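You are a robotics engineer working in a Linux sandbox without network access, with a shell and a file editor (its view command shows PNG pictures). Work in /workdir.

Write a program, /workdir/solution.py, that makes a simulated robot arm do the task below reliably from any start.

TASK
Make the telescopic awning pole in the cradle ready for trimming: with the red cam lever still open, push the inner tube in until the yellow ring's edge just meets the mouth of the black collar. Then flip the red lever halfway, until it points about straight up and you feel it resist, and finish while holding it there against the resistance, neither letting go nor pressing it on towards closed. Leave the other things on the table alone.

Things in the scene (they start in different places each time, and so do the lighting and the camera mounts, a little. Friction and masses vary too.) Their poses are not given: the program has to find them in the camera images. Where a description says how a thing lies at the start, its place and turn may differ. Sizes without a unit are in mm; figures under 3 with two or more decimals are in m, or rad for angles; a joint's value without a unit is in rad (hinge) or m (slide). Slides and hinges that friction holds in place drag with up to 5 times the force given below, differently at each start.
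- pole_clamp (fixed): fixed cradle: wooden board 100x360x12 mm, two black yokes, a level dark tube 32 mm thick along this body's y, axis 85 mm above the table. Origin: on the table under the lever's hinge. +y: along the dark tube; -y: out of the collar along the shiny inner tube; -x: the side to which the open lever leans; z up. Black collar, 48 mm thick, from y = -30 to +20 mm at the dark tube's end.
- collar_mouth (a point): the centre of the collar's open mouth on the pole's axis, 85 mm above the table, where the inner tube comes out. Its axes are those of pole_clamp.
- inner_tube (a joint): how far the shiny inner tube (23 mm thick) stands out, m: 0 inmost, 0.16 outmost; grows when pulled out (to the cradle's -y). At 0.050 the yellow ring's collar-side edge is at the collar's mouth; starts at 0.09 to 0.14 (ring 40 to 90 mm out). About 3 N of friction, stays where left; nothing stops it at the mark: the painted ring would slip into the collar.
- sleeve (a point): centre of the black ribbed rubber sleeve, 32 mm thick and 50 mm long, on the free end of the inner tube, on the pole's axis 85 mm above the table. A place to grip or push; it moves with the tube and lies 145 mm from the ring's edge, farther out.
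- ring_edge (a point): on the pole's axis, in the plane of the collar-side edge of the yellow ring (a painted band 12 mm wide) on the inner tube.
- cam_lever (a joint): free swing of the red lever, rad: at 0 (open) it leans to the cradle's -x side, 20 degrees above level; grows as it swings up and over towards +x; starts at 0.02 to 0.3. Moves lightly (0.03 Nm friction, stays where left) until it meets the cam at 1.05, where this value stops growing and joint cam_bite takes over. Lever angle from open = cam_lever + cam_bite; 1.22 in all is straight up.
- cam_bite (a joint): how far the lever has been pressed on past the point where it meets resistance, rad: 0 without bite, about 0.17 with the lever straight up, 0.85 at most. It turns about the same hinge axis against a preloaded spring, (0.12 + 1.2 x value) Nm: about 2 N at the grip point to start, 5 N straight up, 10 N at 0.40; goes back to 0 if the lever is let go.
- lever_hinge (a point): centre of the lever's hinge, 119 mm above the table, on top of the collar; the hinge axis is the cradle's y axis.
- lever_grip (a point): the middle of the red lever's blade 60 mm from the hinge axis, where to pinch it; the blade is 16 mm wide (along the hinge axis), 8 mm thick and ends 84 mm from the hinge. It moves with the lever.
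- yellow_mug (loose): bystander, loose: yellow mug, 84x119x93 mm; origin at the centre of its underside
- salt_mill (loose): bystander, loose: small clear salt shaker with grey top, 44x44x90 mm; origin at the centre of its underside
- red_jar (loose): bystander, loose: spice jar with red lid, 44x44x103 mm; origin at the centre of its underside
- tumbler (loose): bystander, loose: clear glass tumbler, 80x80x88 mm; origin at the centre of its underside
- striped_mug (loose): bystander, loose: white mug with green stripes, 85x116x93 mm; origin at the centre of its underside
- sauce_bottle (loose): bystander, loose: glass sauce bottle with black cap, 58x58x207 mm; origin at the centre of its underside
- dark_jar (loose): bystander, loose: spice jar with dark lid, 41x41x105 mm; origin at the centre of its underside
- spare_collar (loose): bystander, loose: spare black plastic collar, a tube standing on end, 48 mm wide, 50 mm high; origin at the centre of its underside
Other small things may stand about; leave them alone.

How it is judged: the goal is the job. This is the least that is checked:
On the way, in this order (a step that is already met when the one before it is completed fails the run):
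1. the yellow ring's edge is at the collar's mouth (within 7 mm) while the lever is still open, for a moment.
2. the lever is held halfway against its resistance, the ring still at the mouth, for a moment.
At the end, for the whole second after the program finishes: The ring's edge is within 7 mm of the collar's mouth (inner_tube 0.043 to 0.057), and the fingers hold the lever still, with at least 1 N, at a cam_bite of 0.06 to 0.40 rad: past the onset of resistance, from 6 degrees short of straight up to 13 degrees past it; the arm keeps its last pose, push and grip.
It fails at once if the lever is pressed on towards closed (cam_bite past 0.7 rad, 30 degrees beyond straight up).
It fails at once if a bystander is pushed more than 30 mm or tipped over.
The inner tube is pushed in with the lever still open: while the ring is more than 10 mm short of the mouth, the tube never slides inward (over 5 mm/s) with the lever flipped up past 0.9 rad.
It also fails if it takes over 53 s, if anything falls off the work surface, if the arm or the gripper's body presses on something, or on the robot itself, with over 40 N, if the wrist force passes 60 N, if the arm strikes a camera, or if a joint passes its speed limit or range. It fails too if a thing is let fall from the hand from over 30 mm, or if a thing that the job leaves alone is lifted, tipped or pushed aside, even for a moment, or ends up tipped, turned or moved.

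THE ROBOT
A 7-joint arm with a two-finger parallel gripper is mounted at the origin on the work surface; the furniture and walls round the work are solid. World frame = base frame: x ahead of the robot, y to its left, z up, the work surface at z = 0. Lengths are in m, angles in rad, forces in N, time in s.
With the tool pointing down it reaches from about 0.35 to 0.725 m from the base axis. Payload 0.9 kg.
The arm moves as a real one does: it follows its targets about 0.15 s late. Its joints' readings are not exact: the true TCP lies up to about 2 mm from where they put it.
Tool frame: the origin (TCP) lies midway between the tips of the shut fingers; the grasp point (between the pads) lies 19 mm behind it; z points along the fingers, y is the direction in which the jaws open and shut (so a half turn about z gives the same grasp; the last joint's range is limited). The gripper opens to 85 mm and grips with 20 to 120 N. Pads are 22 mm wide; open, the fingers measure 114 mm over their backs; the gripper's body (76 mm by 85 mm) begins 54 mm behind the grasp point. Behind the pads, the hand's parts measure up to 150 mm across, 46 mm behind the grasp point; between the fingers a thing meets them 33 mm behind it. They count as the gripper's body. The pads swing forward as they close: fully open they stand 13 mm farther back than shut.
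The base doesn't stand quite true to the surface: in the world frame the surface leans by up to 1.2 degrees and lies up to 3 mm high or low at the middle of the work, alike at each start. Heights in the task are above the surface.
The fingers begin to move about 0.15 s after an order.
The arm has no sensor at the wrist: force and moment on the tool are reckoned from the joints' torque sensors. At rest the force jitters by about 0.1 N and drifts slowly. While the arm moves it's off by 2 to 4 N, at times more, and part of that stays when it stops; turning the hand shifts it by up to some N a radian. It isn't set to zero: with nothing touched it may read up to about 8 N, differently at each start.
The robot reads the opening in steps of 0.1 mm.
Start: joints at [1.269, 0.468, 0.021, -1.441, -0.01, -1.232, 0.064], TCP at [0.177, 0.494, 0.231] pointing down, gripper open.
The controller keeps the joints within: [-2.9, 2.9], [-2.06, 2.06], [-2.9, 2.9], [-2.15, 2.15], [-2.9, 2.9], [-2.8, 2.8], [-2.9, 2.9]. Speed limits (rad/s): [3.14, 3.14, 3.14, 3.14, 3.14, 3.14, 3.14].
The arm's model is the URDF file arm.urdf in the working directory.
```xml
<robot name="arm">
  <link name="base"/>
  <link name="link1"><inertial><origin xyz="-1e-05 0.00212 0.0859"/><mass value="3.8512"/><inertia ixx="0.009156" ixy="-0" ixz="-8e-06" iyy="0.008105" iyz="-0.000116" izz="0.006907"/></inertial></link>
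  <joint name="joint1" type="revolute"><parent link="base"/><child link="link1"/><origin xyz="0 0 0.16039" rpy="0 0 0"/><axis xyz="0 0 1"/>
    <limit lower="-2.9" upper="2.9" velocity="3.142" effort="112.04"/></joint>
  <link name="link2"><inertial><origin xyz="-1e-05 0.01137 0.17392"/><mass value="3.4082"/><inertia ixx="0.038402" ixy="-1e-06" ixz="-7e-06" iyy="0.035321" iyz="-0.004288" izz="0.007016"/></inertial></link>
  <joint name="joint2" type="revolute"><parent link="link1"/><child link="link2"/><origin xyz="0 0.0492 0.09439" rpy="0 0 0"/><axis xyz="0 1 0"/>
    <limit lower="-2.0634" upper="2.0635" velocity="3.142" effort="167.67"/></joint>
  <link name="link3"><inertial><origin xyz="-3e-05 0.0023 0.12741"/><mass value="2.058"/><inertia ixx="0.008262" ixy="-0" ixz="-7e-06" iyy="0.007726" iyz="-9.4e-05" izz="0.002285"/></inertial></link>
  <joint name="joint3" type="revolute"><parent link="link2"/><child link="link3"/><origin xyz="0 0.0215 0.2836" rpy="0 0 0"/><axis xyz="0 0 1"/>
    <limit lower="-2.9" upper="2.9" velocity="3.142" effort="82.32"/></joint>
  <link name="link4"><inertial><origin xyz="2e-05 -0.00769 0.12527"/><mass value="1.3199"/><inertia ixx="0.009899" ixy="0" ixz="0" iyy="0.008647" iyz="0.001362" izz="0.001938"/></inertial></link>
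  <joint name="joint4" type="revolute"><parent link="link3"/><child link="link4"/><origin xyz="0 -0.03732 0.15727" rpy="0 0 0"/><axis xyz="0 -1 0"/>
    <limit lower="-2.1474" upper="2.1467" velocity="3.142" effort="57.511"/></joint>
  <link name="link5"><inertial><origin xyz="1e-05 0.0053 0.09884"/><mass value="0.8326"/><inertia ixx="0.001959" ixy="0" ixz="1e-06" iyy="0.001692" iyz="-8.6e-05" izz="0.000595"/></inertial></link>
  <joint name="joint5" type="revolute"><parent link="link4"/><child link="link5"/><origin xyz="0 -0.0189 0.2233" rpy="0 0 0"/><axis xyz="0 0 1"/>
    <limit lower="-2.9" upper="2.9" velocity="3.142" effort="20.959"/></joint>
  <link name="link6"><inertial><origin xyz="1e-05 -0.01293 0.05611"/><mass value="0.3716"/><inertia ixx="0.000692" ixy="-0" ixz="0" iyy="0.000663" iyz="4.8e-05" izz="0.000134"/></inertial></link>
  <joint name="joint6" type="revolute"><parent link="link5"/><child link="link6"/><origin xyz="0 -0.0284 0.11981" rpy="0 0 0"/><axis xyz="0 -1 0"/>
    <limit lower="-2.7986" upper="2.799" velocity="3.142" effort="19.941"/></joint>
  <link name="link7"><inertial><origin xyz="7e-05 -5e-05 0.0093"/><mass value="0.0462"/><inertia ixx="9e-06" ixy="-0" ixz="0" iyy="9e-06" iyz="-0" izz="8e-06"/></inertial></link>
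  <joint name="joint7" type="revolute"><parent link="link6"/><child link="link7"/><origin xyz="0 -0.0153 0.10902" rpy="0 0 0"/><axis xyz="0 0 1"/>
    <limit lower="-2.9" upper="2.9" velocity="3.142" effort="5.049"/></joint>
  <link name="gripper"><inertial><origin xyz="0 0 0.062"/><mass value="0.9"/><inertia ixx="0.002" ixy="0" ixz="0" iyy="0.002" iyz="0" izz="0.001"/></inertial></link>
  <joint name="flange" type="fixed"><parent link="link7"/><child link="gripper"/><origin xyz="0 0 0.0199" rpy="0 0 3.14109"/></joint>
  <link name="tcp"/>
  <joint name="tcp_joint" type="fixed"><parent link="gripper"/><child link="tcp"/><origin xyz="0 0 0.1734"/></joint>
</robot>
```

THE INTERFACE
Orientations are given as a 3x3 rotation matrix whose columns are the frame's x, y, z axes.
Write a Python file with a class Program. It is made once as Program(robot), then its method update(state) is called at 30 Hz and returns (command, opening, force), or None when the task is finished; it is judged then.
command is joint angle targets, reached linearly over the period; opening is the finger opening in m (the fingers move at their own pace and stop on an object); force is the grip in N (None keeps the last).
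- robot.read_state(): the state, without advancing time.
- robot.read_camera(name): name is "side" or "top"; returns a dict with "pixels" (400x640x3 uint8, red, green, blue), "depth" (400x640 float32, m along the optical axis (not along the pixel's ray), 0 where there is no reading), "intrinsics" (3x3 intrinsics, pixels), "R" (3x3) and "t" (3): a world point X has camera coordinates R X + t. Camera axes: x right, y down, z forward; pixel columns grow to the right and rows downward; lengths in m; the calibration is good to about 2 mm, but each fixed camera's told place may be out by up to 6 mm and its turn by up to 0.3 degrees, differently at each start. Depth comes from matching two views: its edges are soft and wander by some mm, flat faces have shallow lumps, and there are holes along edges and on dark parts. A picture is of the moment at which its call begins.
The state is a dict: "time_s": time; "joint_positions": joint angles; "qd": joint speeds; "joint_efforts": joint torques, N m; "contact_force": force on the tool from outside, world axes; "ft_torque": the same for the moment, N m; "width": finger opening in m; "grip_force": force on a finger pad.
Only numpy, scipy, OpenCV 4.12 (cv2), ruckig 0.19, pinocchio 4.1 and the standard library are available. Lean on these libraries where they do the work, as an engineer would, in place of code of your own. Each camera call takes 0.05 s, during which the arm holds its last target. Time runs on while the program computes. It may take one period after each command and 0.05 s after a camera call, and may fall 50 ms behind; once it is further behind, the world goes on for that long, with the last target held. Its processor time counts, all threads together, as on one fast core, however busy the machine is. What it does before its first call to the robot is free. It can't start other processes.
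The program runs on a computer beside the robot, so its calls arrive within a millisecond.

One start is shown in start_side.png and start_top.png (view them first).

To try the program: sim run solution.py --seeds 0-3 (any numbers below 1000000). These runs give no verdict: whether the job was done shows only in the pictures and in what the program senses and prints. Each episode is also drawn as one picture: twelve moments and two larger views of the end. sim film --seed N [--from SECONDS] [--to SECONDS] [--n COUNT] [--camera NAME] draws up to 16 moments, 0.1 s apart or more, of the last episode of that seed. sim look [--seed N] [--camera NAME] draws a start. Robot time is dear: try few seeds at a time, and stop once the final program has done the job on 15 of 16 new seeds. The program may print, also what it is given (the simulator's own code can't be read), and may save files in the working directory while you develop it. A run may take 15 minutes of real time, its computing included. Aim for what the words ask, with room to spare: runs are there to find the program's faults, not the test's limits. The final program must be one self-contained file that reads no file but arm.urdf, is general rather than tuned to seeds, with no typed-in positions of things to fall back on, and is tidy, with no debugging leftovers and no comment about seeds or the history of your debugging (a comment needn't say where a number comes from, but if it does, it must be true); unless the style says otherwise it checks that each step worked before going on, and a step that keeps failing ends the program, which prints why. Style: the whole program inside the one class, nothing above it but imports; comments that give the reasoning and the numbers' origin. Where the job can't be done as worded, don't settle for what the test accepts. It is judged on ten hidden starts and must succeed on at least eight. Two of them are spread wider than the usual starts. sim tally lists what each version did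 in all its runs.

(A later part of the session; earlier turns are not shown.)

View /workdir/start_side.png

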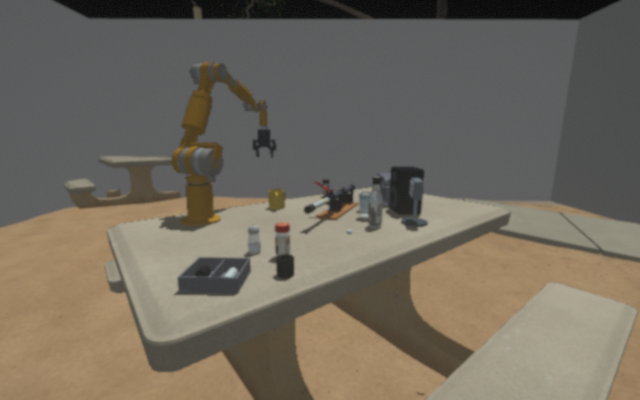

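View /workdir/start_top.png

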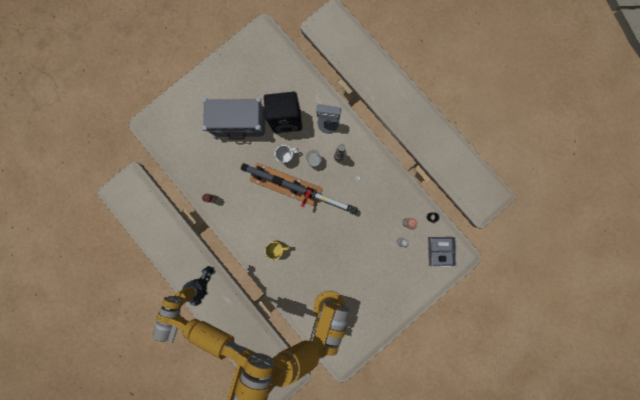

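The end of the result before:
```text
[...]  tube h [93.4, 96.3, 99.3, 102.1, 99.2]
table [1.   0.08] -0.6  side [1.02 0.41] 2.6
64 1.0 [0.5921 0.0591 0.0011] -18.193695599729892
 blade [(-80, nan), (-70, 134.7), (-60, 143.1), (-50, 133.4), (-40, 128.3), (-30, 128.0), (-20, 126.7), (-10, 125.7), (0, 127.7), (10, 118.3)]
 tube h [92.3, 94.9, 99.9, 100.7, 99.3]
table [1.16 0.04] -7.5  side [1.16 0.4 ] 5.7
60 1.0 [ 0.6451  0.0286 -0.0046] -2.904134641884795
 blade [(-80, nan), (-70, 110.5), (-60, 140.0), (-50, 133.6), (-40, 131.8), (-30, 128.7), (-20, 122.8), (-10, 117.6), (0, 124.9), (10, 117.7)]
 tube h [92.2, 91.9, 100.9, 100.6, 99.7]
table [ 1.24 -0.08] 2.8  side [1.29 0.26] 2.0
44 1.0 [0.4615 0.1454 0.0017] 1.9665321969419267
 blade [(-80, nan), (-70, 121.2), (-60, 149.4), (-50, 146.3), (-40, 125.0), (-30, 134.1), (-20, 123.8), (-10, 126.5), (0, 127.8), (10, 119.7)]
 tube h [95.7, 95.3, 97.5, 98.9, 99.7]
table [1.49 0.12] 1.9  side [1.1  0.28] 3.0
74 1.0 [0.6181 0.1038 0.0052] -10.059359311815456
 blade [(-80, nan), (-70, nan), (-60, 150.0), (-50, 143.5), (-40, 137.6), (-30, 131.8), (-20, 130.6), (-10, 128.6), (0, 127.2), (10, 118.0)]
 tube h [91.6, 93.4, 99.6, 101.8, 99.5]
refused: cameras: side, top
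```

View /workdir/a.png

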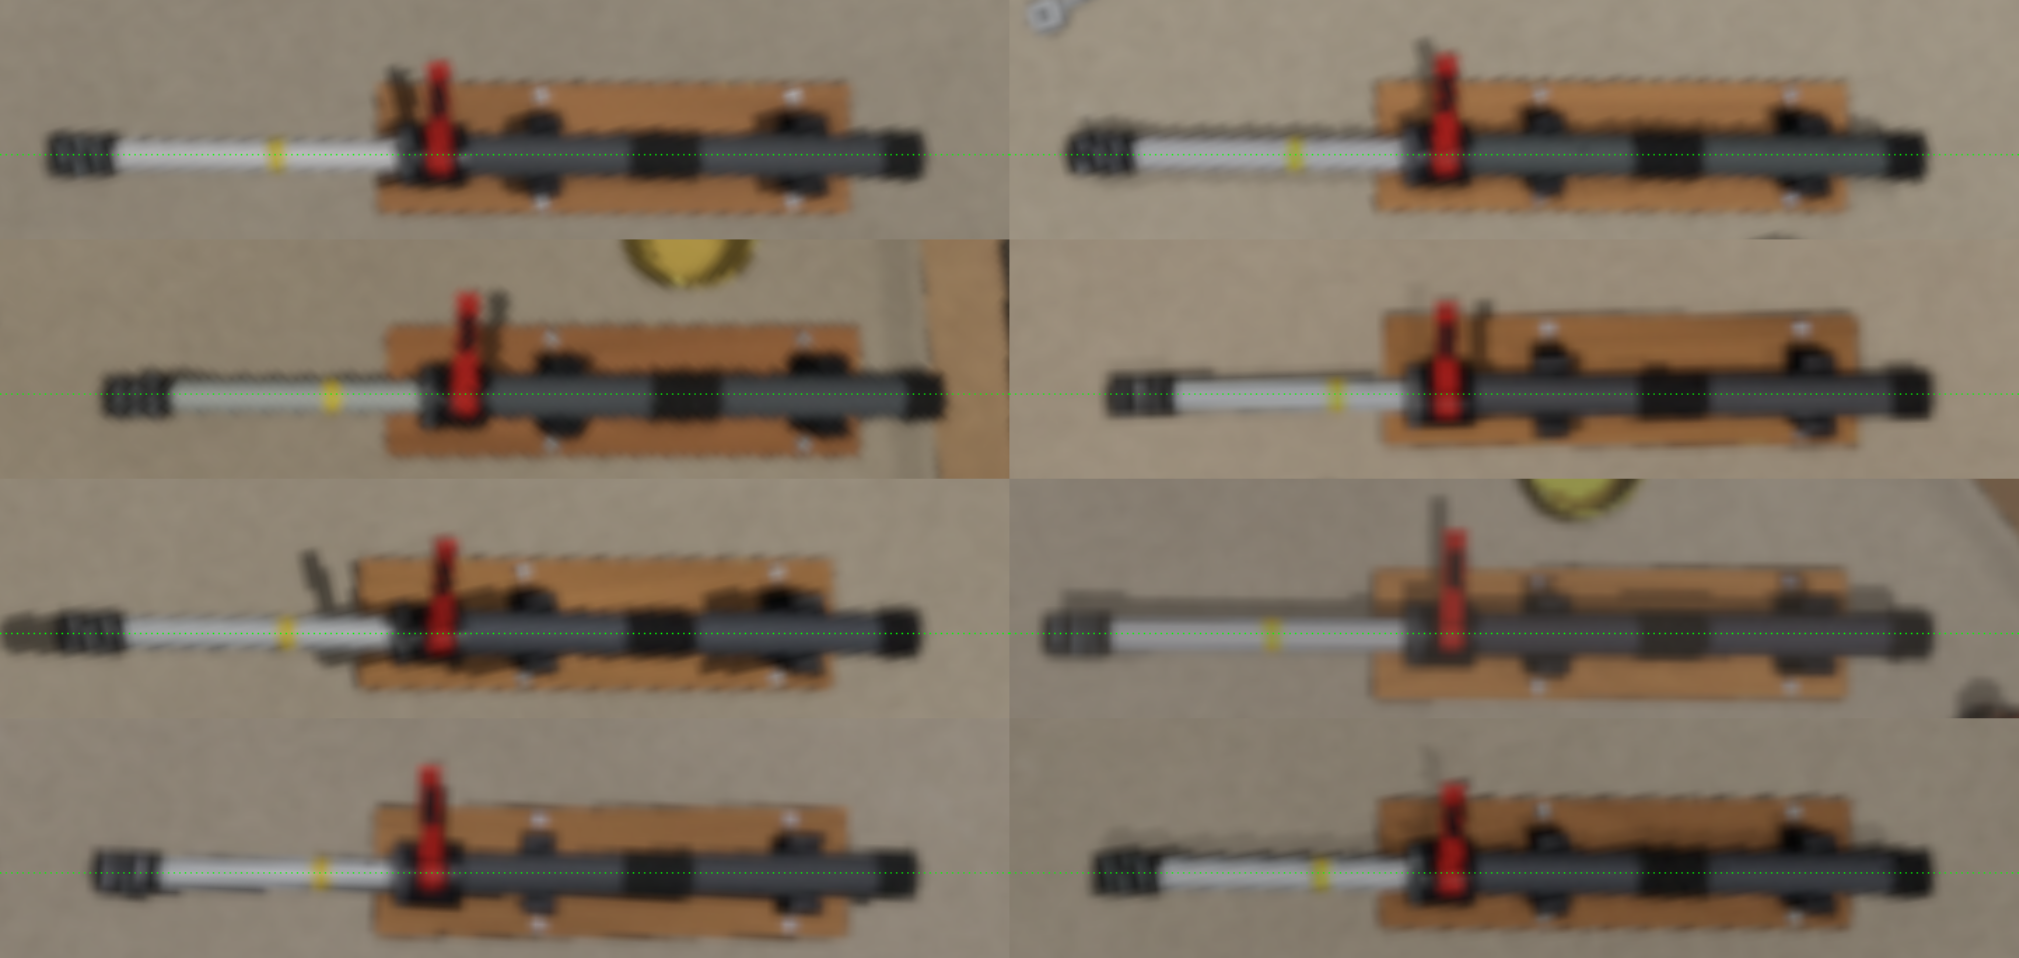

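```bash
cd /workdir; for s in $(seq 100 129); do sim look --seed $s --camera top; done | tail -3; ls pics | head -3
```

```text
picture: /workdir/pics/look_29.png
picture: /workdir/pics/look_30.png
picture: /workdir/pics/look_31.png
look_10.png
look_11.png
look_12.png
```

```bash
cd /workdir; python3 -c "
import cv2,numpy as np,glob
f=sorted(glob.glob('pics/look_*.png'),key=lambda s:int(s[10:-4]))[-30:]
I=[cv2.imread(x) for x in f];print(I[0].shape)
t=[cv2.resize(i[100:300,190:450],None,fx=1.3,fy=1.3) for i in I]
cv2.imwrite('a.png',np.vstack([np.hstack(t[i:i+6]) for i in range(0,30,6)]))"
```

View /workdir/a.png

```text
(400, 640, 3)
```

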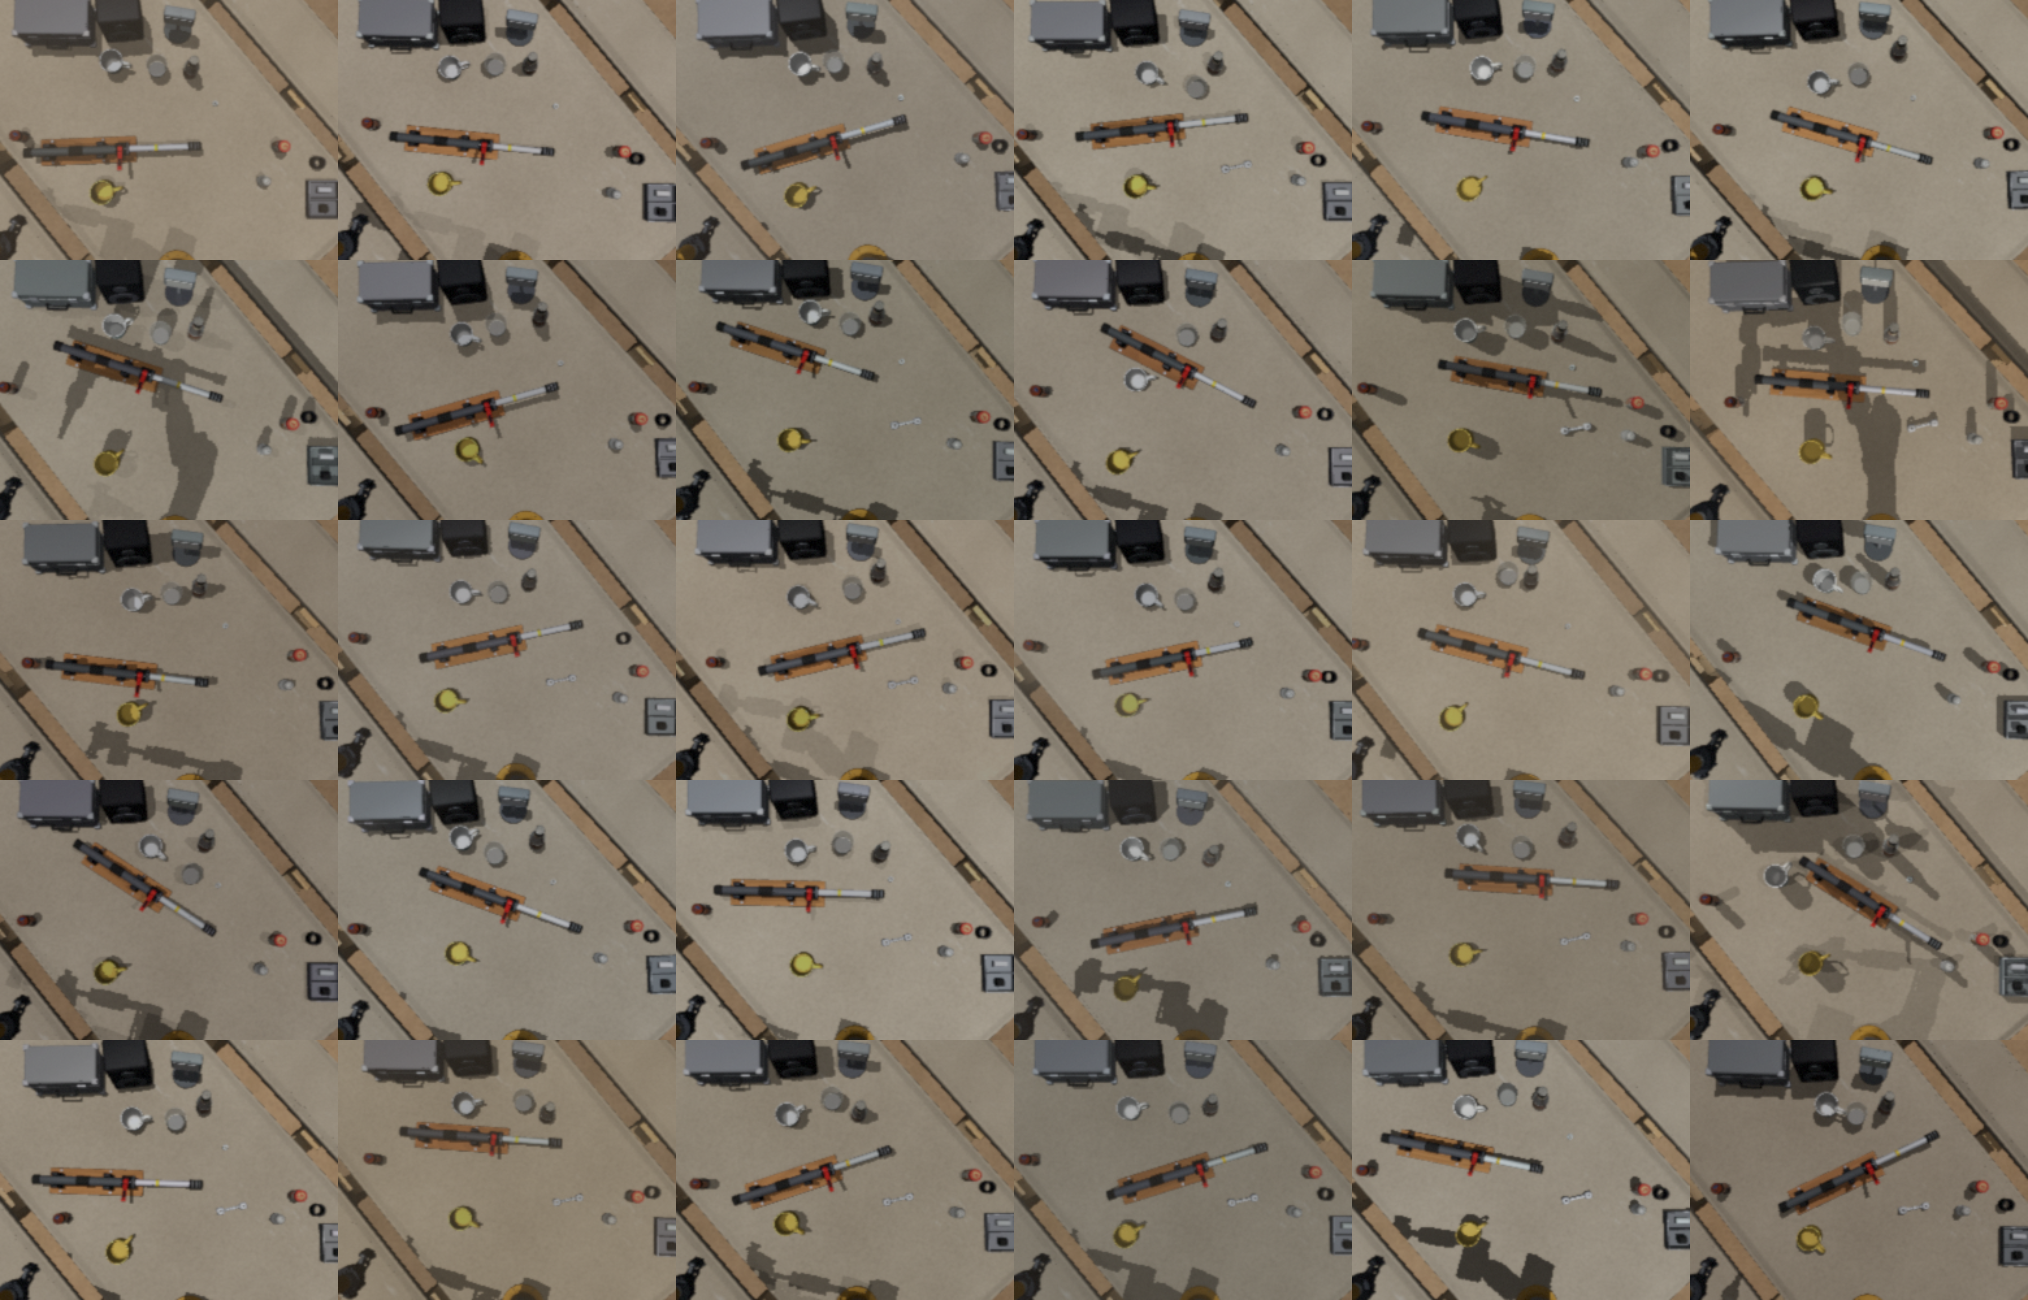

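```bash
cd /workdir; cat > solution.py <<'E'
import cv2
import numpy as np
import pinocchio as pin
from scipy.spatial.transform import Rotation


class Program:
    """Push the pole's inner tube in to its ring, then hold the cam lever upright.

    The top camera gives distances within the pole to a millimetre or two, but its
    told pose may misplace the whole pole by over a centimetre (6 mm, and 0.3 degrees
    at 1.35 m). So each grip centres itself by touch and corrects the cradle's frame.

    1. Grip the sleeve and push it in by the gap seen between ring and collar.
    2. Pinch the lever by its edges and raise it to just short of the cam.
    3. Turn the hand a quarter turn and close the pads on the blade's flat faces, over
       the hinge. That sets the lever's angle by shape instead of by friction, and the
       arm stands still meanwhile, which is when its force reading is good to 0.1 N.

    Points named `local` are in the cradle's frame; lever angles count from level.
    """

    class Failure(Exception):
        """A step that can't be completed."""

    DT = 1 / 30
    X, Y, Z = np.eye(3)

    # From the task's description of the pole and the hand.
    AXIS_HEIGHT = 0.085
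    TUBE_TOP = AXIS_HEIGHT + 0.023 / 2
    HINGE = np.array([0.0, 0.0, 0.119])
    MOUTH_Y = -0.030
    RING_WIDTH = 0.012
    RING_TO_SLEEVE = 0.145
    SLEEVE_THICKNESS = 0.032
    BLADE_WIDTH, BLADE_THICKNESS, BLADE_LENGTH = 0.016, 0.008, 0.084
    GRASP_TO_TCP = 0.019
    JOINT_LIMITS = np.array([2.9, 2.06, 2.9, 2.15, 2.9, 2.8, 2.9])

    # The blade ends 21 mm past this radius, well short of the palm at 33 mm.
    PINCH_RADIUS = 0.063
    # The cam begins at 80 degrees; stopping 12 short means that the lever is never
    # let go under load.
    RAISED = np.radians(68)
    # 1.5 degrees past upright is a bite of 0.20, near the middle of 0.06 to 0.40.
    HELD = np.radians(91.5)
    # The ring may be 7 mm off; correct anything over a third of that.
    RING_TOLERANCE = 0.0023
    # Grasp point heights: fingertips clear of the upright lever (203 mm) and the
    # tallest bystander (207 mm).
    TRAVEL_HEIGHT = 0.265
    # Back off well before the 60 N at the wrist that ends the run.
    FORCE_LIMIT = 38.0
    TIME_LIMIT = 51.0
    TRIES = 3

    def __init__(self, robot):
        self.model = pin.buildModelFromUrdf("arm.urdf")
        self.data = self.model.createData()
        self.tcp = self.model.getFrameId("tcp")
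        self.robot = robot
        self.state = None
        self.q = None                        # joint target
        self.opening, self.grip = 0.085, 20.0
        self.point = self.hand = None        # target of the grasp point, and its turn
        self.origin = self.axes = None       # the cradle as the top camera sees it
        self.shift = np.zeros(3)             # the cradle's true place less that, local
        self.script = self.run()

    def update(self, state):
        self.state = state
        if self.q is None:
            self.q = np.array(state["joint_positions"])
        try:
            if state["time_s"] > self.TIME_LIMIT:
                raise self.Failure("out of time")
            next(self.script)
        except StopIteration:
            return None
        except self.Failure as reason:
            print(f"Gave up at {state['time_s']:.1f} s: {reason}")
            return None
        return self.q.copy(), self.opening, self.grip

    # ------------------------------------------------------------------ the job

    def run(self):
        gap, angle = self.survey()
        yield from self.set_tube(gap)
        for _ in range(self.TRIES):
            if (yield from self.raise_lever(angle)) and (yield from self.hold_lever()):
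                return
            yield from self.stand_aside()
            angle = self.lever_angle(self.look("top"))
        raise self.Failure("could not get the lever held against its cam")

    def survey(self):
        """Find the cradle; return the ring's gap to the collar and the lever's angle."""
        for _ in range(self.TRIES):
            top = self.look("top", frames=8)
            table = self.fit_table(top)
            gap = self.ring_gap(top) if self.find_cradle(top, table) else None
            if gap is not None:
                break
        else:
            raise self.Failure("can't see the pole with its red lever and yellow ring")
        # The cameras err independently in height, so take the mean of their tables.
        other = self.fit_table(self.look("side", frames=2))
        self.shift[2] = (other - table) @ np.r_[self.origin[:2], 1] / 2
        angle = self.lever_angle(top)
        print(f"Ring {gap * 1e3:.1f} mm out, lever {np.degrees(angle):.0f} deg above level")
        return gap, angle

    def set_tube(self, gap):
        """Slide the tube by its sleeve until the camera shows the ring at the mouth."""
        for _ in range(self.TRIES):
            sleeve = self.sleeve_at(gap)
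            hand = self.choose_hand(self.X, self.Y, [sleeve, self.sleeve_at(0)])
            # 19 mm to spare on either side covers the camera's worst error.
            yield from self.approach(sleeve, hand, opening=0.070)
            # Two pads at 40 N hold the tube's drag of up to 15 N without slipping.
            if (yield from self.pinch(self.X, self.SLEEVE_THICKNESS, grip=40.0)):
                self.shift[0] += (self.measured_point() - sleeve)[0]
                yield from self.slide(gap)
            yield from self.release(0.060)
            yield from self.stand_aside()
            gap = self.ring_gap(self.look("top"))
            if gap is None:
                raise self.Failure("lost sight of the ring")
            print(f"Ring {gap * 1e3:.1f} mm from the mouth")
            if abs(gap) < self.RING_TOLERANCE:
                return
        raise self.Failure("could not bring the ring to the collar's mouth")

    def slide(self, gap):
        """Move the gripped tube in by `gap`, yielding across the pole's axis."""
        start, goal = self.point.copy(), self.measured_point()[1] + gap
        yield from self.follow(lambda s: start + s * gap * self.Y,
                               0.5 + abs(gap) / 0.05, soft=(self.X, self.Z))
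        yield from self.wait(0.3)
        # The arm gives a little under the drag; make that up.
        yield from self.move(self.point + (goal - self.measured_point()[1]) * self.Y)

    def raise_lever(self, angle):
        """Swing the lever up to just short of the cam; return whether it came along.

        The hand keeps its turn and the blade pivots between the pads, which needs no
        room for tilting and lets the pads slip over small errors in the arc.
        """
        if angle > self.RAISED - np.radians(5):
            return True
        start = self.lever_at(angle)
        hand = self.choose_hand(self.Y, self.Y, [start, self.lever_at(self.RAISED)])
        yield from self.approach(start, hand, opening=0.054)
        held = yield from self.pinch(self.Y, self.BLADE_WIDTH, grip=20.0)
        if held:
            self.shift[1] += (self.measured_point() - start)[1]
            offset = self.point - self.lever_at(angle)
            yield from self.follow(
                lambda s: self.lever_at(angle + s * (self.RAISED - angle)) + offset,
                2.0, soft=(self.Y,))
            yield from self.wait(0.3)
            held = abs(self.state["width"] - self.BLADE_WIDTH) < 0.004
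        yield from self.release(0.054)
        return held

    def hold_lever(self):
        """Close the pads on the upright lever; return whether it resists in them."""
        goal = self.lever_at(self.HELD)
        # The raised lever's tip is 31 mm to the open side of the hinge: come down
        # astride it, then carry it on to the cam's onset only with the closing jaws.
        astride = goal - 0.018 * self.X
        hand = self.choose_hand(self.X, self.X, [astride, goal], lean=self.HELD - np.pi / 2)
        yield from self.approach(astride, hand, opening=0.085)
        yield from self.move(goal, speed=0.04)
        yield from self.settle_at(goal)
        free = yield from self.mean_force(0.3)
        # Stop 3 mm short of gripping: one pad alone then bears the cam's push.
        yield from self.set_opening(self.BLADE_THICKNESS + 0.003, speed=0.04)
        yield from self.wait(0.5)
        resistance = -((yield from self.mean_force(0.3)) - free)[0]
        print(f"The lever resists with {resistance:.1f} N")
        # At the blade's tip the cam gives 2.3 N at a bite of 0.06 and 7.1 N at 0.40.
        held = 2.0 < resistance < 9.0
        if held:
            yield from self.set_opening(0.0, speed=0.02)
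            yield from self.wait(1.0)
            held = abs(self.state["width"] - self.BLADE_THICKNESS) < 0.004
        if not held:
            yield from self.set_opening(0.085, speed=0.05)
        return held

    def sleeve_at(self, gap):
        return np.array([0, self.MOUTH_Y - gap - self.RING_TO_SLEEVE, self.AXIS_HEIGHT])

    def lever_at(self, angle):
        return self.HINGE + self.PINCH_RADIUS * np.array([-np.cos(angle), 0, np.sin(angle)])

    # ------------------------------------------------------------------ seeing

    def look(self, name, frames=4):
        """A camera's view, averaged over some frames, with a world point per pixel."""
        shots = [self.robot.read_camera(name) for _ in range(frames)]
        view = dict(shots[0])
        view["rgb"] = np.mean([s["pixels"] for s in shots], axis=0, dtype=np.float32)
        depths = np.array([s["depth"] for s in shots])
        count = (depths > 0).sum(axis=0)
        depth = np.where(count > 0, depths.sum(axis=0) / np.maximum(count, 1), np.nan)
        rows, columns = np.indices(depth.shape)
        rays = np.dstack([columns, rows, np.ones_like(rows)]) @ np.linalg.inv(view["intrinsics"]).T
        view["xyz"] = (rays * depth[..., None] - view["t"]) @ view["R"]
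        return view

    @staticmethod
    def sample(view, image, points):
        """An image's values where a 2-D grid of world points appears in it."""
        p = ((points @ view["R"].T + view["t"]) @ view["intrinsics"].T).astype(np.float32)
        return cv2.remap(image, p[..., 0] / p[..., 2], p[..., 1] / p[..., 2], cv2.INTER_LINEAR)

    def strip(self, view, xs, ys, height):
        """Colours on a level grid in the cradle's frame, indexed [x, y, channel]."""
        local = np.stack(np.broadcast_arrays(xs[:, None], ys[None, :], height), axis=-1)
        return self.sample(view, view["rgb"], self.origin + local @ self.axes.T)

    @staticmethod
    def redness(rgb):
        """Near 0.5 on the lever and under 0.15 on the wood, in light or in shadow."""
        return (rgb[..., 0] - rgb[..., 1:].max(axis=-1)) / (rgb.sum(axis=-1) + 30)

    def fit_table(self, view):
        """(a, b, c) of the surface z = a x + b y + c in front of the robot."""
        p = view["xyz"].reshape(-1, 3)
        radius = np.hypot(p[:, 0], p[:, 1])
        p = p[(p[:, 0] > 0) & (radius > 0.25) & (radius < 0.8) & (abs(p[:, 2]) < 0.03)]
        basis = np.c_[p[:, :2], np.ones(len(p))]
        inliers = np.ones(len(p), bool)
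        for tolerance in (0.012, 0.008, 0.005, 0.005):
            if inliers.sum() < 500:
                raise self.Failure("can't see the table")
            plane = np.linalg.lstsq(basis[inliers], p[inliers, 2], rcond=None)[0]
            inliers = abs(basis @ plane - p[:, 2]) < tolerance
        return plane

    def place_cradle(self, xy, heading, table):
        """Stand the cradle's frame on the table at `xy`, its y axis towards `heading`."""
        along = np.array([np.cos(heading), np.sin(heading)])
        y, z = np.r_[along, along @ table[:2]], np.r_[-table[:2], 1]
        y, z = y / np.linalg.norm(y), z / np.linalg.norm(z)
        self.origin = np.r_[xy, xy @ table[:2] + table[2]]
        self.axes = np.column_stack([np.cross(y, z), y, z])

    def find_cradle(self, view, table):
        """Set the cradle's frame from the top view; return whether it was found."""
        xyz = view["xyz"]
        height = xyz[..., 2] - xyz[..., :2] @ table[:2] - table[2]
        red = self.redness(view["rgb"]) > 0.2
        places = xyz[red & (height > 0.11) & (height < 0.21) & (xyz[..., 0] > 0.2)][:, :2]
        if not len(places):
            return False
        places = places[::1 + len(places) // 150]

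        # Jar lids are red too, but only the lever sits on a straight ridge at the
        # pole's height, running 0.2 m one way and 0.3 m the other.
        headings = np.radians(np.arange(0, 360, 2))
        stations = np.r_[np.arange(-0.2, -0.03, 0.015), np.arange(0.03, 0.3, 0.015)]
        lines = np.c_[np.cos(headings), np.sin(headings)][:, None] * stations[:, None]
        xy = (places[:, None, None] + lines).reshape(-1, len(stations), 2)
        points = np.dstack([xy, xy @ table[:2] + table[2] + self.TUBE_TOP])
        ridge = ((height > 0.07) & (height < 0.12)).astype(np.float32)
        score = self.sample(view, ridge, points).mean(axis=1).reshape(len(places), -1)
        if score.max() < 0.75:
            return False
        place, heading = np.unravel_index(score.argmax(), score.shape)
        heading = headings[heading]
        self.place_cradle(places[place], heading, table)

        # The bright tube lies to -y, the dark one to +y.
        reach = np.arange(0.05, 0.17, 0.002)
        dark, bright = (self.strip(view, np.zeros(1), y, self.TUBE_TOP).mean() for y in (reach, -reach))
        if dark > bright:
            heading += np.pi
            self.place_cradle(places[place], heading, table)

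        # Depth edges wander, but average out in a line fitted along the whole pole.
        near = xyz[(height > 0.06) & (height < 0.12)]
        for band in (0.03, 0.03, 0.025):
            x, y, _ = ((near - self.origin) @ self.axes).T
            pole = (abs(x) < band) & (abs(y) > 0.04) & (y > -0.24) & (y < 0.36)
            slope, offset = np.polyfit(y[pole], x[pole], 1)
            heading -= slope
            self.place_cradle((self.origin + offset * self.axes[:, 0])[:2], heading, table)

        # The lever's red head, whose top is about 10 mm over the hinge, marks y = 0.
        ys = np.arange(-0.03, 0.03, 0.0005)
        rgb = self.strip(view, np.arange(-0.012, 0.008, 0.002), ys, self.HINGE[2] + 0.010)
        low, high = self.half_peak(ys, (rgb[..., 0] - rgb[..., 1]).mean(axis=0))
        self.origin = self.origin + (low + high) / 2 * self.axes[:, 1]
        return True

    @staticmethod
    def half_peak(positions, profile):
        """The ends of a profile's highest peak, taken at half its height."""
        peak = profile.argmax()
        below = np.flatnonzero(profile < profile[peak] / 2)
        first = below[below < peak].max(initial=-1) + 1
        last = below[below > peak].min(initial=len(profile)) - 1
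        return positions[first], positions[last]

    def ring_gap(self, view):
        """How far the ring's edge is from the collar's mouth, or None if unseen."""
        ys = np.arange(-0.16, self.MOUTH_Y + 0.006, 0.00025)
        rgb = self.strip(view, np.arange(-0.005, 0.0051, 0.001), ys, self.TUBE_TOP).mean(axis=0)
        yellow = rgb[:, :2].min(axis=1) - rgb[:, 2]
        yellow -= np.median(yellow)
        outer, inner = self.half_peak(ys, yellow)
        if yellow.max() < 12 or inner - outer > 2 * self.RING_WIDTH:
            return None
        # The ring's outer edge stays in view even if the inner one is in the collar.
        return self.MOUTH_Y - outer - self.RING_WIDTH

    def lever_angle(self, view):
        """The angle at which the lever's tip would appear where the red ends."""
        angles = np.radians(np.arange(15, 85, 0.5))
        tips = self.HINGE + self.BLADE_LENGTH * np.c_[-np.cos(angles), 0 * angles, np.sin(angles)]
        # Seen from above, the outline is the lower corner of the blade's end.
        tips -= self.BLADE_THICKNESS / 2 * np.c_[np.sin(angles), 0 * angles, np.cos(angles)]
        local = tips[:, None] + np.outer([-0.003, 0, 0.003], self.Y)
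        rgb = self.sample(view, view["rgb"], self.origin + local @ self.axes.T).mean(axis=1)
        red = rgb[:, 0] - rgb[:, 1]
        if self.redness(rgb).max() < 0.2:
            raise self.Failure("lost sight of the lever")
        return angles[np.argmax(red > (red.max() + red.min()) / 2)]

    # ------------------------------------------------------------------ kinematics

    def forward(self, q):
        """The world pose of the grasp point."""
        pin.framesForwardKinematics(self.model, self.data, q)
        pose = self.data.oMf[self.tcp]
        return pose.translation - self.GRASP_TO_TCP * pose.rotation[:, 2], pose.rotation.copy()

    def inverse(self, local, hand, q, steps=20):
        """Joints near `q` that put the grasp point at `local`, or None."""
        turn = self.axes @ hand
        tcp = self.origin + self.axes @ (local + self.shift) + self.GRASP_TO_TCP * turn[:, 2]
        for _ in range(steps):
            jacobian = pin.computeFrameJacobian(self.model, self.data, q, self.tcp,
                                                pin.LOCAL_WORLD_ALIGNED)
            pose = pin.updateFramePlacement(self.model, self.data, self.tcp)
            error = np.r_[tcp - pose.translation, pin.log3(turn @ pose.rotation.T)]
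            if np.linalg.norm(error) < 1e-6:
                return q if (abs(q) < self.JOINT_LIMITS - 0.02).all() else None
            # Joint 3 is left alone: that keeps the elbow up and the solution unique.
            jacobian[:, 2] = 0
            step = jacobian.T @ np.linalg.solve(jacobian @ jacobian.T + 1e-5 * np.eye(6), error)
            q = q + step * min(1, 0.3 / abs(step).max())
        return None

    def solve_afresh(self, local, hand):
        """As `inverse`, starting from the present posture swung round to the pole."""
        x, y, _ = self.origin + self.axes @ local
        guess = self.q.copy()
        guess[0], guess[6] = np.arctan2(y, x), 0
        return self.inverse(local, hand, guess, steps=80)

    def above(self, local, hand):
        """The point at travel height from which the hand comes straight at `local`."""
        return local + hand[:, 2] * (self.TRAVEL_HEIGHT - local[2]) / hand[2, 2]

    def choose_hand(self, jaw, tilt_axis, places, lean=0.0):
        """The most upright turn of the hand, jaws along `jaw`, that reaches `places`.

        The hand may tilt about `tilt_axis`, and is first leant about the hinge axis.
        """
        for tilt in np.radians([0, 10, -10, 20, -20, 30, -30]):
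            options = []
            for side in (jaw, -jaw):
                turn = Rotation.from_rotvec(lean * self.Y) * Rotation.from_rotvec(tilt * tilt_axis)
                hand = turn.as_matrix() @ np.column_stack([np.cross(side, -self.Z), side, -self.Z])
                stops = [self.above(p, hand) for p in places] + places
                joints = [self.solve_afresh(p, hand) for p in stops]
                # Keep 0.08 rad in hand for the corrections made by touch.
                if all(q is not None and (abs(q) < self.JOINT_LIMITS - 0.08).all() for q in joints):
                    options.append((abs(joints[0][6] - self.q[6]), hand))
            if options:
                return min(options, key=lambda option: option[0])[1]
        raise self.Failure("the pole is out of reach")

    def measured_point(self):
        """Where the joints' readings put the grasp point, local."""
        world = self.forward(np.asarray(self.state["joint_positions"]))[0]
        return (world - self.origin) @ self.axes - self.shift

    def force(self):
        return np.asarray(self.state["contact_force"]) @ self.axes

    # ------------------------------------------------------------------ moving

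    def wait(self, seconds):
        for _ in range(round(seconds / self.DT)):
            yield

    def mean_force(self, seconds):
        readings = []
        for _ in self.wait(seconds):
            yield
            readings.append(self.force())
        return np.mean(readings, axis=0)

    def ramp(self, seconds):
        """Minimum-jerk progress from 0 to 1, a value for each period."""
        t = np.linspace(0, 1, int(np.ceil(seconds / self.DT)) + 1)[1:]
        return t ** 3 * (10 - 15 * t + 6 * t ** 2)

    def aim(self, local):
        q = self.inverse(local, self.hand, self.q)
        if q is None:
            raise self.Failure("the path leaves the arm's reach")
        self.q, self.point = q, local

    def follow(self, path, seconds, soft=()):
        """Take the grasp point along path(0..1), giving way along the `soft` axes."""
        rest, give = self.force(), np.zeros(3)
        for s in self.ramp(seconds):
            force = self.force() - rest
            if np.linalg.norm(force) > self.FORCE_LIMIT:
                raise self.Failure("the hand met something that doesn't give")
            for axis in soft:
                # Up to 4 N is the reading's error in motion.
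                push = force @ axis
                give += axis * (push - np.clip(push, -4, 4)) * 0.0002 * self.DT
            self.aim(path(s) + give)
            yield

    def move(self, goal, speed=0.15):
        start = self.point.copy()
        yield from self.follow(lambda s: start + s * (goal - start),
                               0.3 + np.linalg.norm(goal - start) / speed)

    def settle_at(self, goal):
        """Let the arm catch up, then take out what it is left short of `goal`."""
        yield from self.wait(0.3)
        yield from self.move(self.point + goal - self.measured_point())
        yield from self.wait(0.3)

    def rise(self):
        if self.point is not None and self.point[2] < self.TRAVEL_HEIGHT - 0.01:
            yield from self.move(self.above(self.point, self.hand), speed=0.2)

    def stand_aside(self):
        """Lift the hand and swing it off the pole, out of the top camera's way."""
        yield from self.rise()
        place = self.sleeve_at(0)
        if self.point[1] > place[1] + 0.05:
            hand = self.choose_hand(self.X, self.Y, [place])
            yield from self.travel(self.above(place, hand), hand)
        yield from self.wait(0.2)

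    def travel(self, local, hand):
        """A move in joint space, at a mean of 0.9 rad/s (a peak of 1.7) at the most."""
        start, goal = self.q, self.solve_afresh(local, hand)
        if goal is None:
            raise self.Failure("the pole is out of reach")
        for s in self.ramp(0.4 + abs(goal - start).max() / 0.9):
            self.q = start + s * (goal - start)
            yield
        self.point, self.hand = local, hand

    def approach(self, local, hand, opening):
        yield from self.rise()
        self.opening = opening
        yield from self.travel(self.above(local, hand), hand)
        yield from self.wait(0.2)
        yield from self.move(local, speed=0.13)

    def set_opening(self, goal, speed):
        while self.opening != goal:
            step = speed * self.DT
            self.opening = float(np.clip(goal, self.opening - step, self.opening + step))
            yield

    def release(self, opening):
        self.opening, self.grip = opening, 20.0
        yield from self.wait(0.6)

    def pinch(self, jaw, thickness, grip):
        """Close on a fixed part, centring on it; return whether it is in the grip.

        When one pad touches first, the opening tells how far off centre the hand is,
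        and the force tells to which side.
        """
        jaw = self.hand[:, 1] * np.sign(self.hand[:, 1] @ jaw)
        yield from self.wait(0.3)
        rest = yield from self.mean_force(0.2)
        while self.opening > thickness - 0.002:
            self.opening -= 0.02 * self.DT
            yield
            push = (self.force() - rest) @ jaw
            slack = self.state["width"] - thickness
            if abs(push) > 2.5 and slack > 0.001:
                self.opening = self.state["width"]
                yield from self.move(self.point + np.sign(push) * slack / 2 * jaw, speed=0.03)
                yield from self.wait(0.3)
                rest = yield from self.mean_force(0.1)
        self.opening, self.grip = 0.0, grip
        yield from self.wait(0.5)
        return abs(self.state["width"] - thickness) < 0.004
E
cat > devtail.py <<'E'

import pickle as _pk, os as _os, time as _t
_Base=Program
class Program(_Base):
    def __init__(s,r):
        super().__init__(r); s.log=[]; s.views=[]
    def look(s,name,frames=4):
        v=super().look(name,frames); s.views.append((s.state['time_s'],name,{k:(v[k].astype(np.float32)) for k in ('rgb','xyz','R','t','intrinsics')})); return v
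    def update(s,st):
        t0=_t.process_time()
        o=super().update(st)
        g=s.script; names=[]
        while g is not None and hasattr(g,'gi_code'): names.append(g.gi_code.co_name); g=g.gi_yieldfrom
        if s.origin is not None:
            s.log.append(dict(t=st['time_s'],ph='/'.join(names[1:]),p=s.measured_point()+s.shift,c=None if s.point is None else s.point+s.shift,F=s.force(),M=st['ft_torque']@s.axes,w=st['width'],o=s.opening,g=st['grip_force'],q=st['joint_positions'],cpu=_t.process_time()-t0))
        if o is None:
            s.look('side',3); s.look('top',3)
            n='log/%d_%d.pkl'%tuple(np.round(s.origin[:2]*1e3)); print(n,'shift',(s.shift*1e3).round(1),'yaw',np.degrees(np.arctan2(s.axes[1,0],s.axes[0,0])).round(1),'w',st['width'],'grip',st['grip_force'])
            _pk.dump(dict(log=s.log,views=s.views,origin=s.origin,axes=s.axes,shift=s.shift),open(n,'wb'))
        return o
E
mkdir -p log
cat > off.py <<'E'
import pickle,numpy as np,itertools,time
from solution import Program
for k in [1,3,2,0,4,5,7,6]:
    d=pickle.load(open(f'data/c{k}.pkl','rb'))
    class R:
        it={n:itertools.cycle(d[n]) for n in('top','side')}
        def read_camera(s,n): return next(s.it[n])
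    p=Program(R()); t=time.time(); gap,a=p.survey(); t=time.time()-t
    v=p.look('top'); ys=np.arange(-.3,0,.00025)
    b=p.strip(v,np.arange(-.004,.0041,.001),ys,p.TUBE_TOP).mean(0)[:,0]
    lo,hi=p.half_peak(ys,b-b.min())
    # side angle
    s=p.look('side'); best=[]
    red=p.redness(s['rgb']).astype(np.float32)
    for th in np.radians(np.arange(12,50,.5)):
        r=np.arange(0,.08,.004); L=p.HINGE+np.c_[-r*np.cos(th),0*r,r*np.sin(th)]
        o=np.array([(x,0,z) for x in np.arange(-.004,.0041,.004) for z in np.arange(-.03,.03,.001)])
        best.append((p.sample(s,red,p.origin+(L[None]+o[:,None])@p.axes.T).mean(1).max(),np.degrees(th)))
    print('   t%.2f'%t,p.origin.round(4),'mouth %.1f  gap by sleeve-mouth %.1f  by sleeve-lever %.1f'%(hi*1e3,(hi-lo-.12)*1e3,(-.15-lo)*1e3),'side angle',max(best),p.shift)
    p.q=d['st']['joint_positions']; t=time.time(); h=p.choose_hand(p.X,p.Y,[p.sleeve_at(gap),p.sleeve_at(0)]); print('   ',h[:,2],p.choose_hand(p.Y,p.Y,[p.lever_at(a),p.lever_at(1.2)])[:,2],time.time()-t)
E
python3 off.py
```

```text
Ring 80.0 mm out, lever 40 deg above level
   t0.45 [0.5517 0.0188 0.0039] mouth -31.0  gap by sleeve-mouth 80.7  by sleeve-lever 81.8 side angle (np.float32(0.20866331), np.float64(35.5)) [ 0.00000000e+00  0.00000000e+00 -6.34767791e-05]
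    [ 0.  0. -1.] [ 0.  0. -1.] 0.009646177291870117
Ring 55.7 mm out, lever 34 deg above level
   t0.37 [ 0.4605  0.1857 -0.0034] mouth -30.3  gap by sleeve-mouth 54.5  by sleeve-lever 54.8 side angle (np.float32(0.16539222), np.float64(30.5)) [0.        0.        0.0023335]
    [ 0.  0. -1.] [ 0.  0. -1.] 0.008567094802856445
Ring 70.2 mm out, lever 36 deg above level
   t0.23 [0.6062 0.1523 0.0046] mouth -32.3  gap by sleeve-mouth 68.7  by sleeve-lever 71.0 side angle (np.float32(0.1390619), np.float64(28.0)) [0.        0.        0.0021166]
    [ 0.  0. -1.] [ 0.  0. -1.] 0.008882761001586914
Ring 43.7 mm out, lever 32 deg above level
   t0.29 [ 0.4892 -0.0271  0.0031] mouth -29.3  gap by sleeve-mouth 44.5  by sleeve-lever 43.8 side angle (np.float32(0.22733364), np.float64(26.0)) [ 0.          0.         -0.00357242]
    [ 0.  0. -1.] [ 0.  0. -1.] 0.009221792221069336
Ring 69.5 mm out, lever 33 deg above level
   t0.30 [0.5889 0.0493 0.001 ] mouth -28.0  gap by sleeve-mouth 71.7  by sleeve-lever 69.8 side angle (np.float32(0.22175427), np.float64(29.500000000000004)) [0.         0.         0.00167218]
    [ 0.  0. -1.] [ 0.  0. -1.] 0.008807897567749023
Ring 42.2 mm out, lever 34 deg above level
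   t0.25 [ 0.6449  0.0211 -0.0046] mouth -28.0  gap by sleeve-mouth 46.0  by sleeve-lever 44.0 side angle (np.float32(0.2540778), np.float64(26.5)) [0.         0.         0.00661639]
    [ 0.  0. -1.] [ 0.  0. -1.] 0.00896453857421875
Ring 88.5 mm out, lever 36 deg above level
   t0.22 [0.4617 0.1376 0.0017] mouth -30.3  gap by sleeve-mouth 89.0  by sleeve-lever 89.3 side angle (np.float32(0.16481124), np.float64(28.500000000000004)) [0.         0.         0.00010728]
    [ 0.  0. -1.] [ 0.  0. -1.] 0.005524635314941406
Ring 54.2 mm out, lever 40 deg above level
   t0.27 [0.6169 0.0969 0.0051] mouth -28.3  gap by sleeve-mouth 57.2  by sleeve-lever 55.5 side angle (np.float32(0.18487257), np.float64(32.5)) [0.         0.         0.00030825]
    [ 0.  0. -1.] [ 0.  0. -1.] 0.005024433135986328
```

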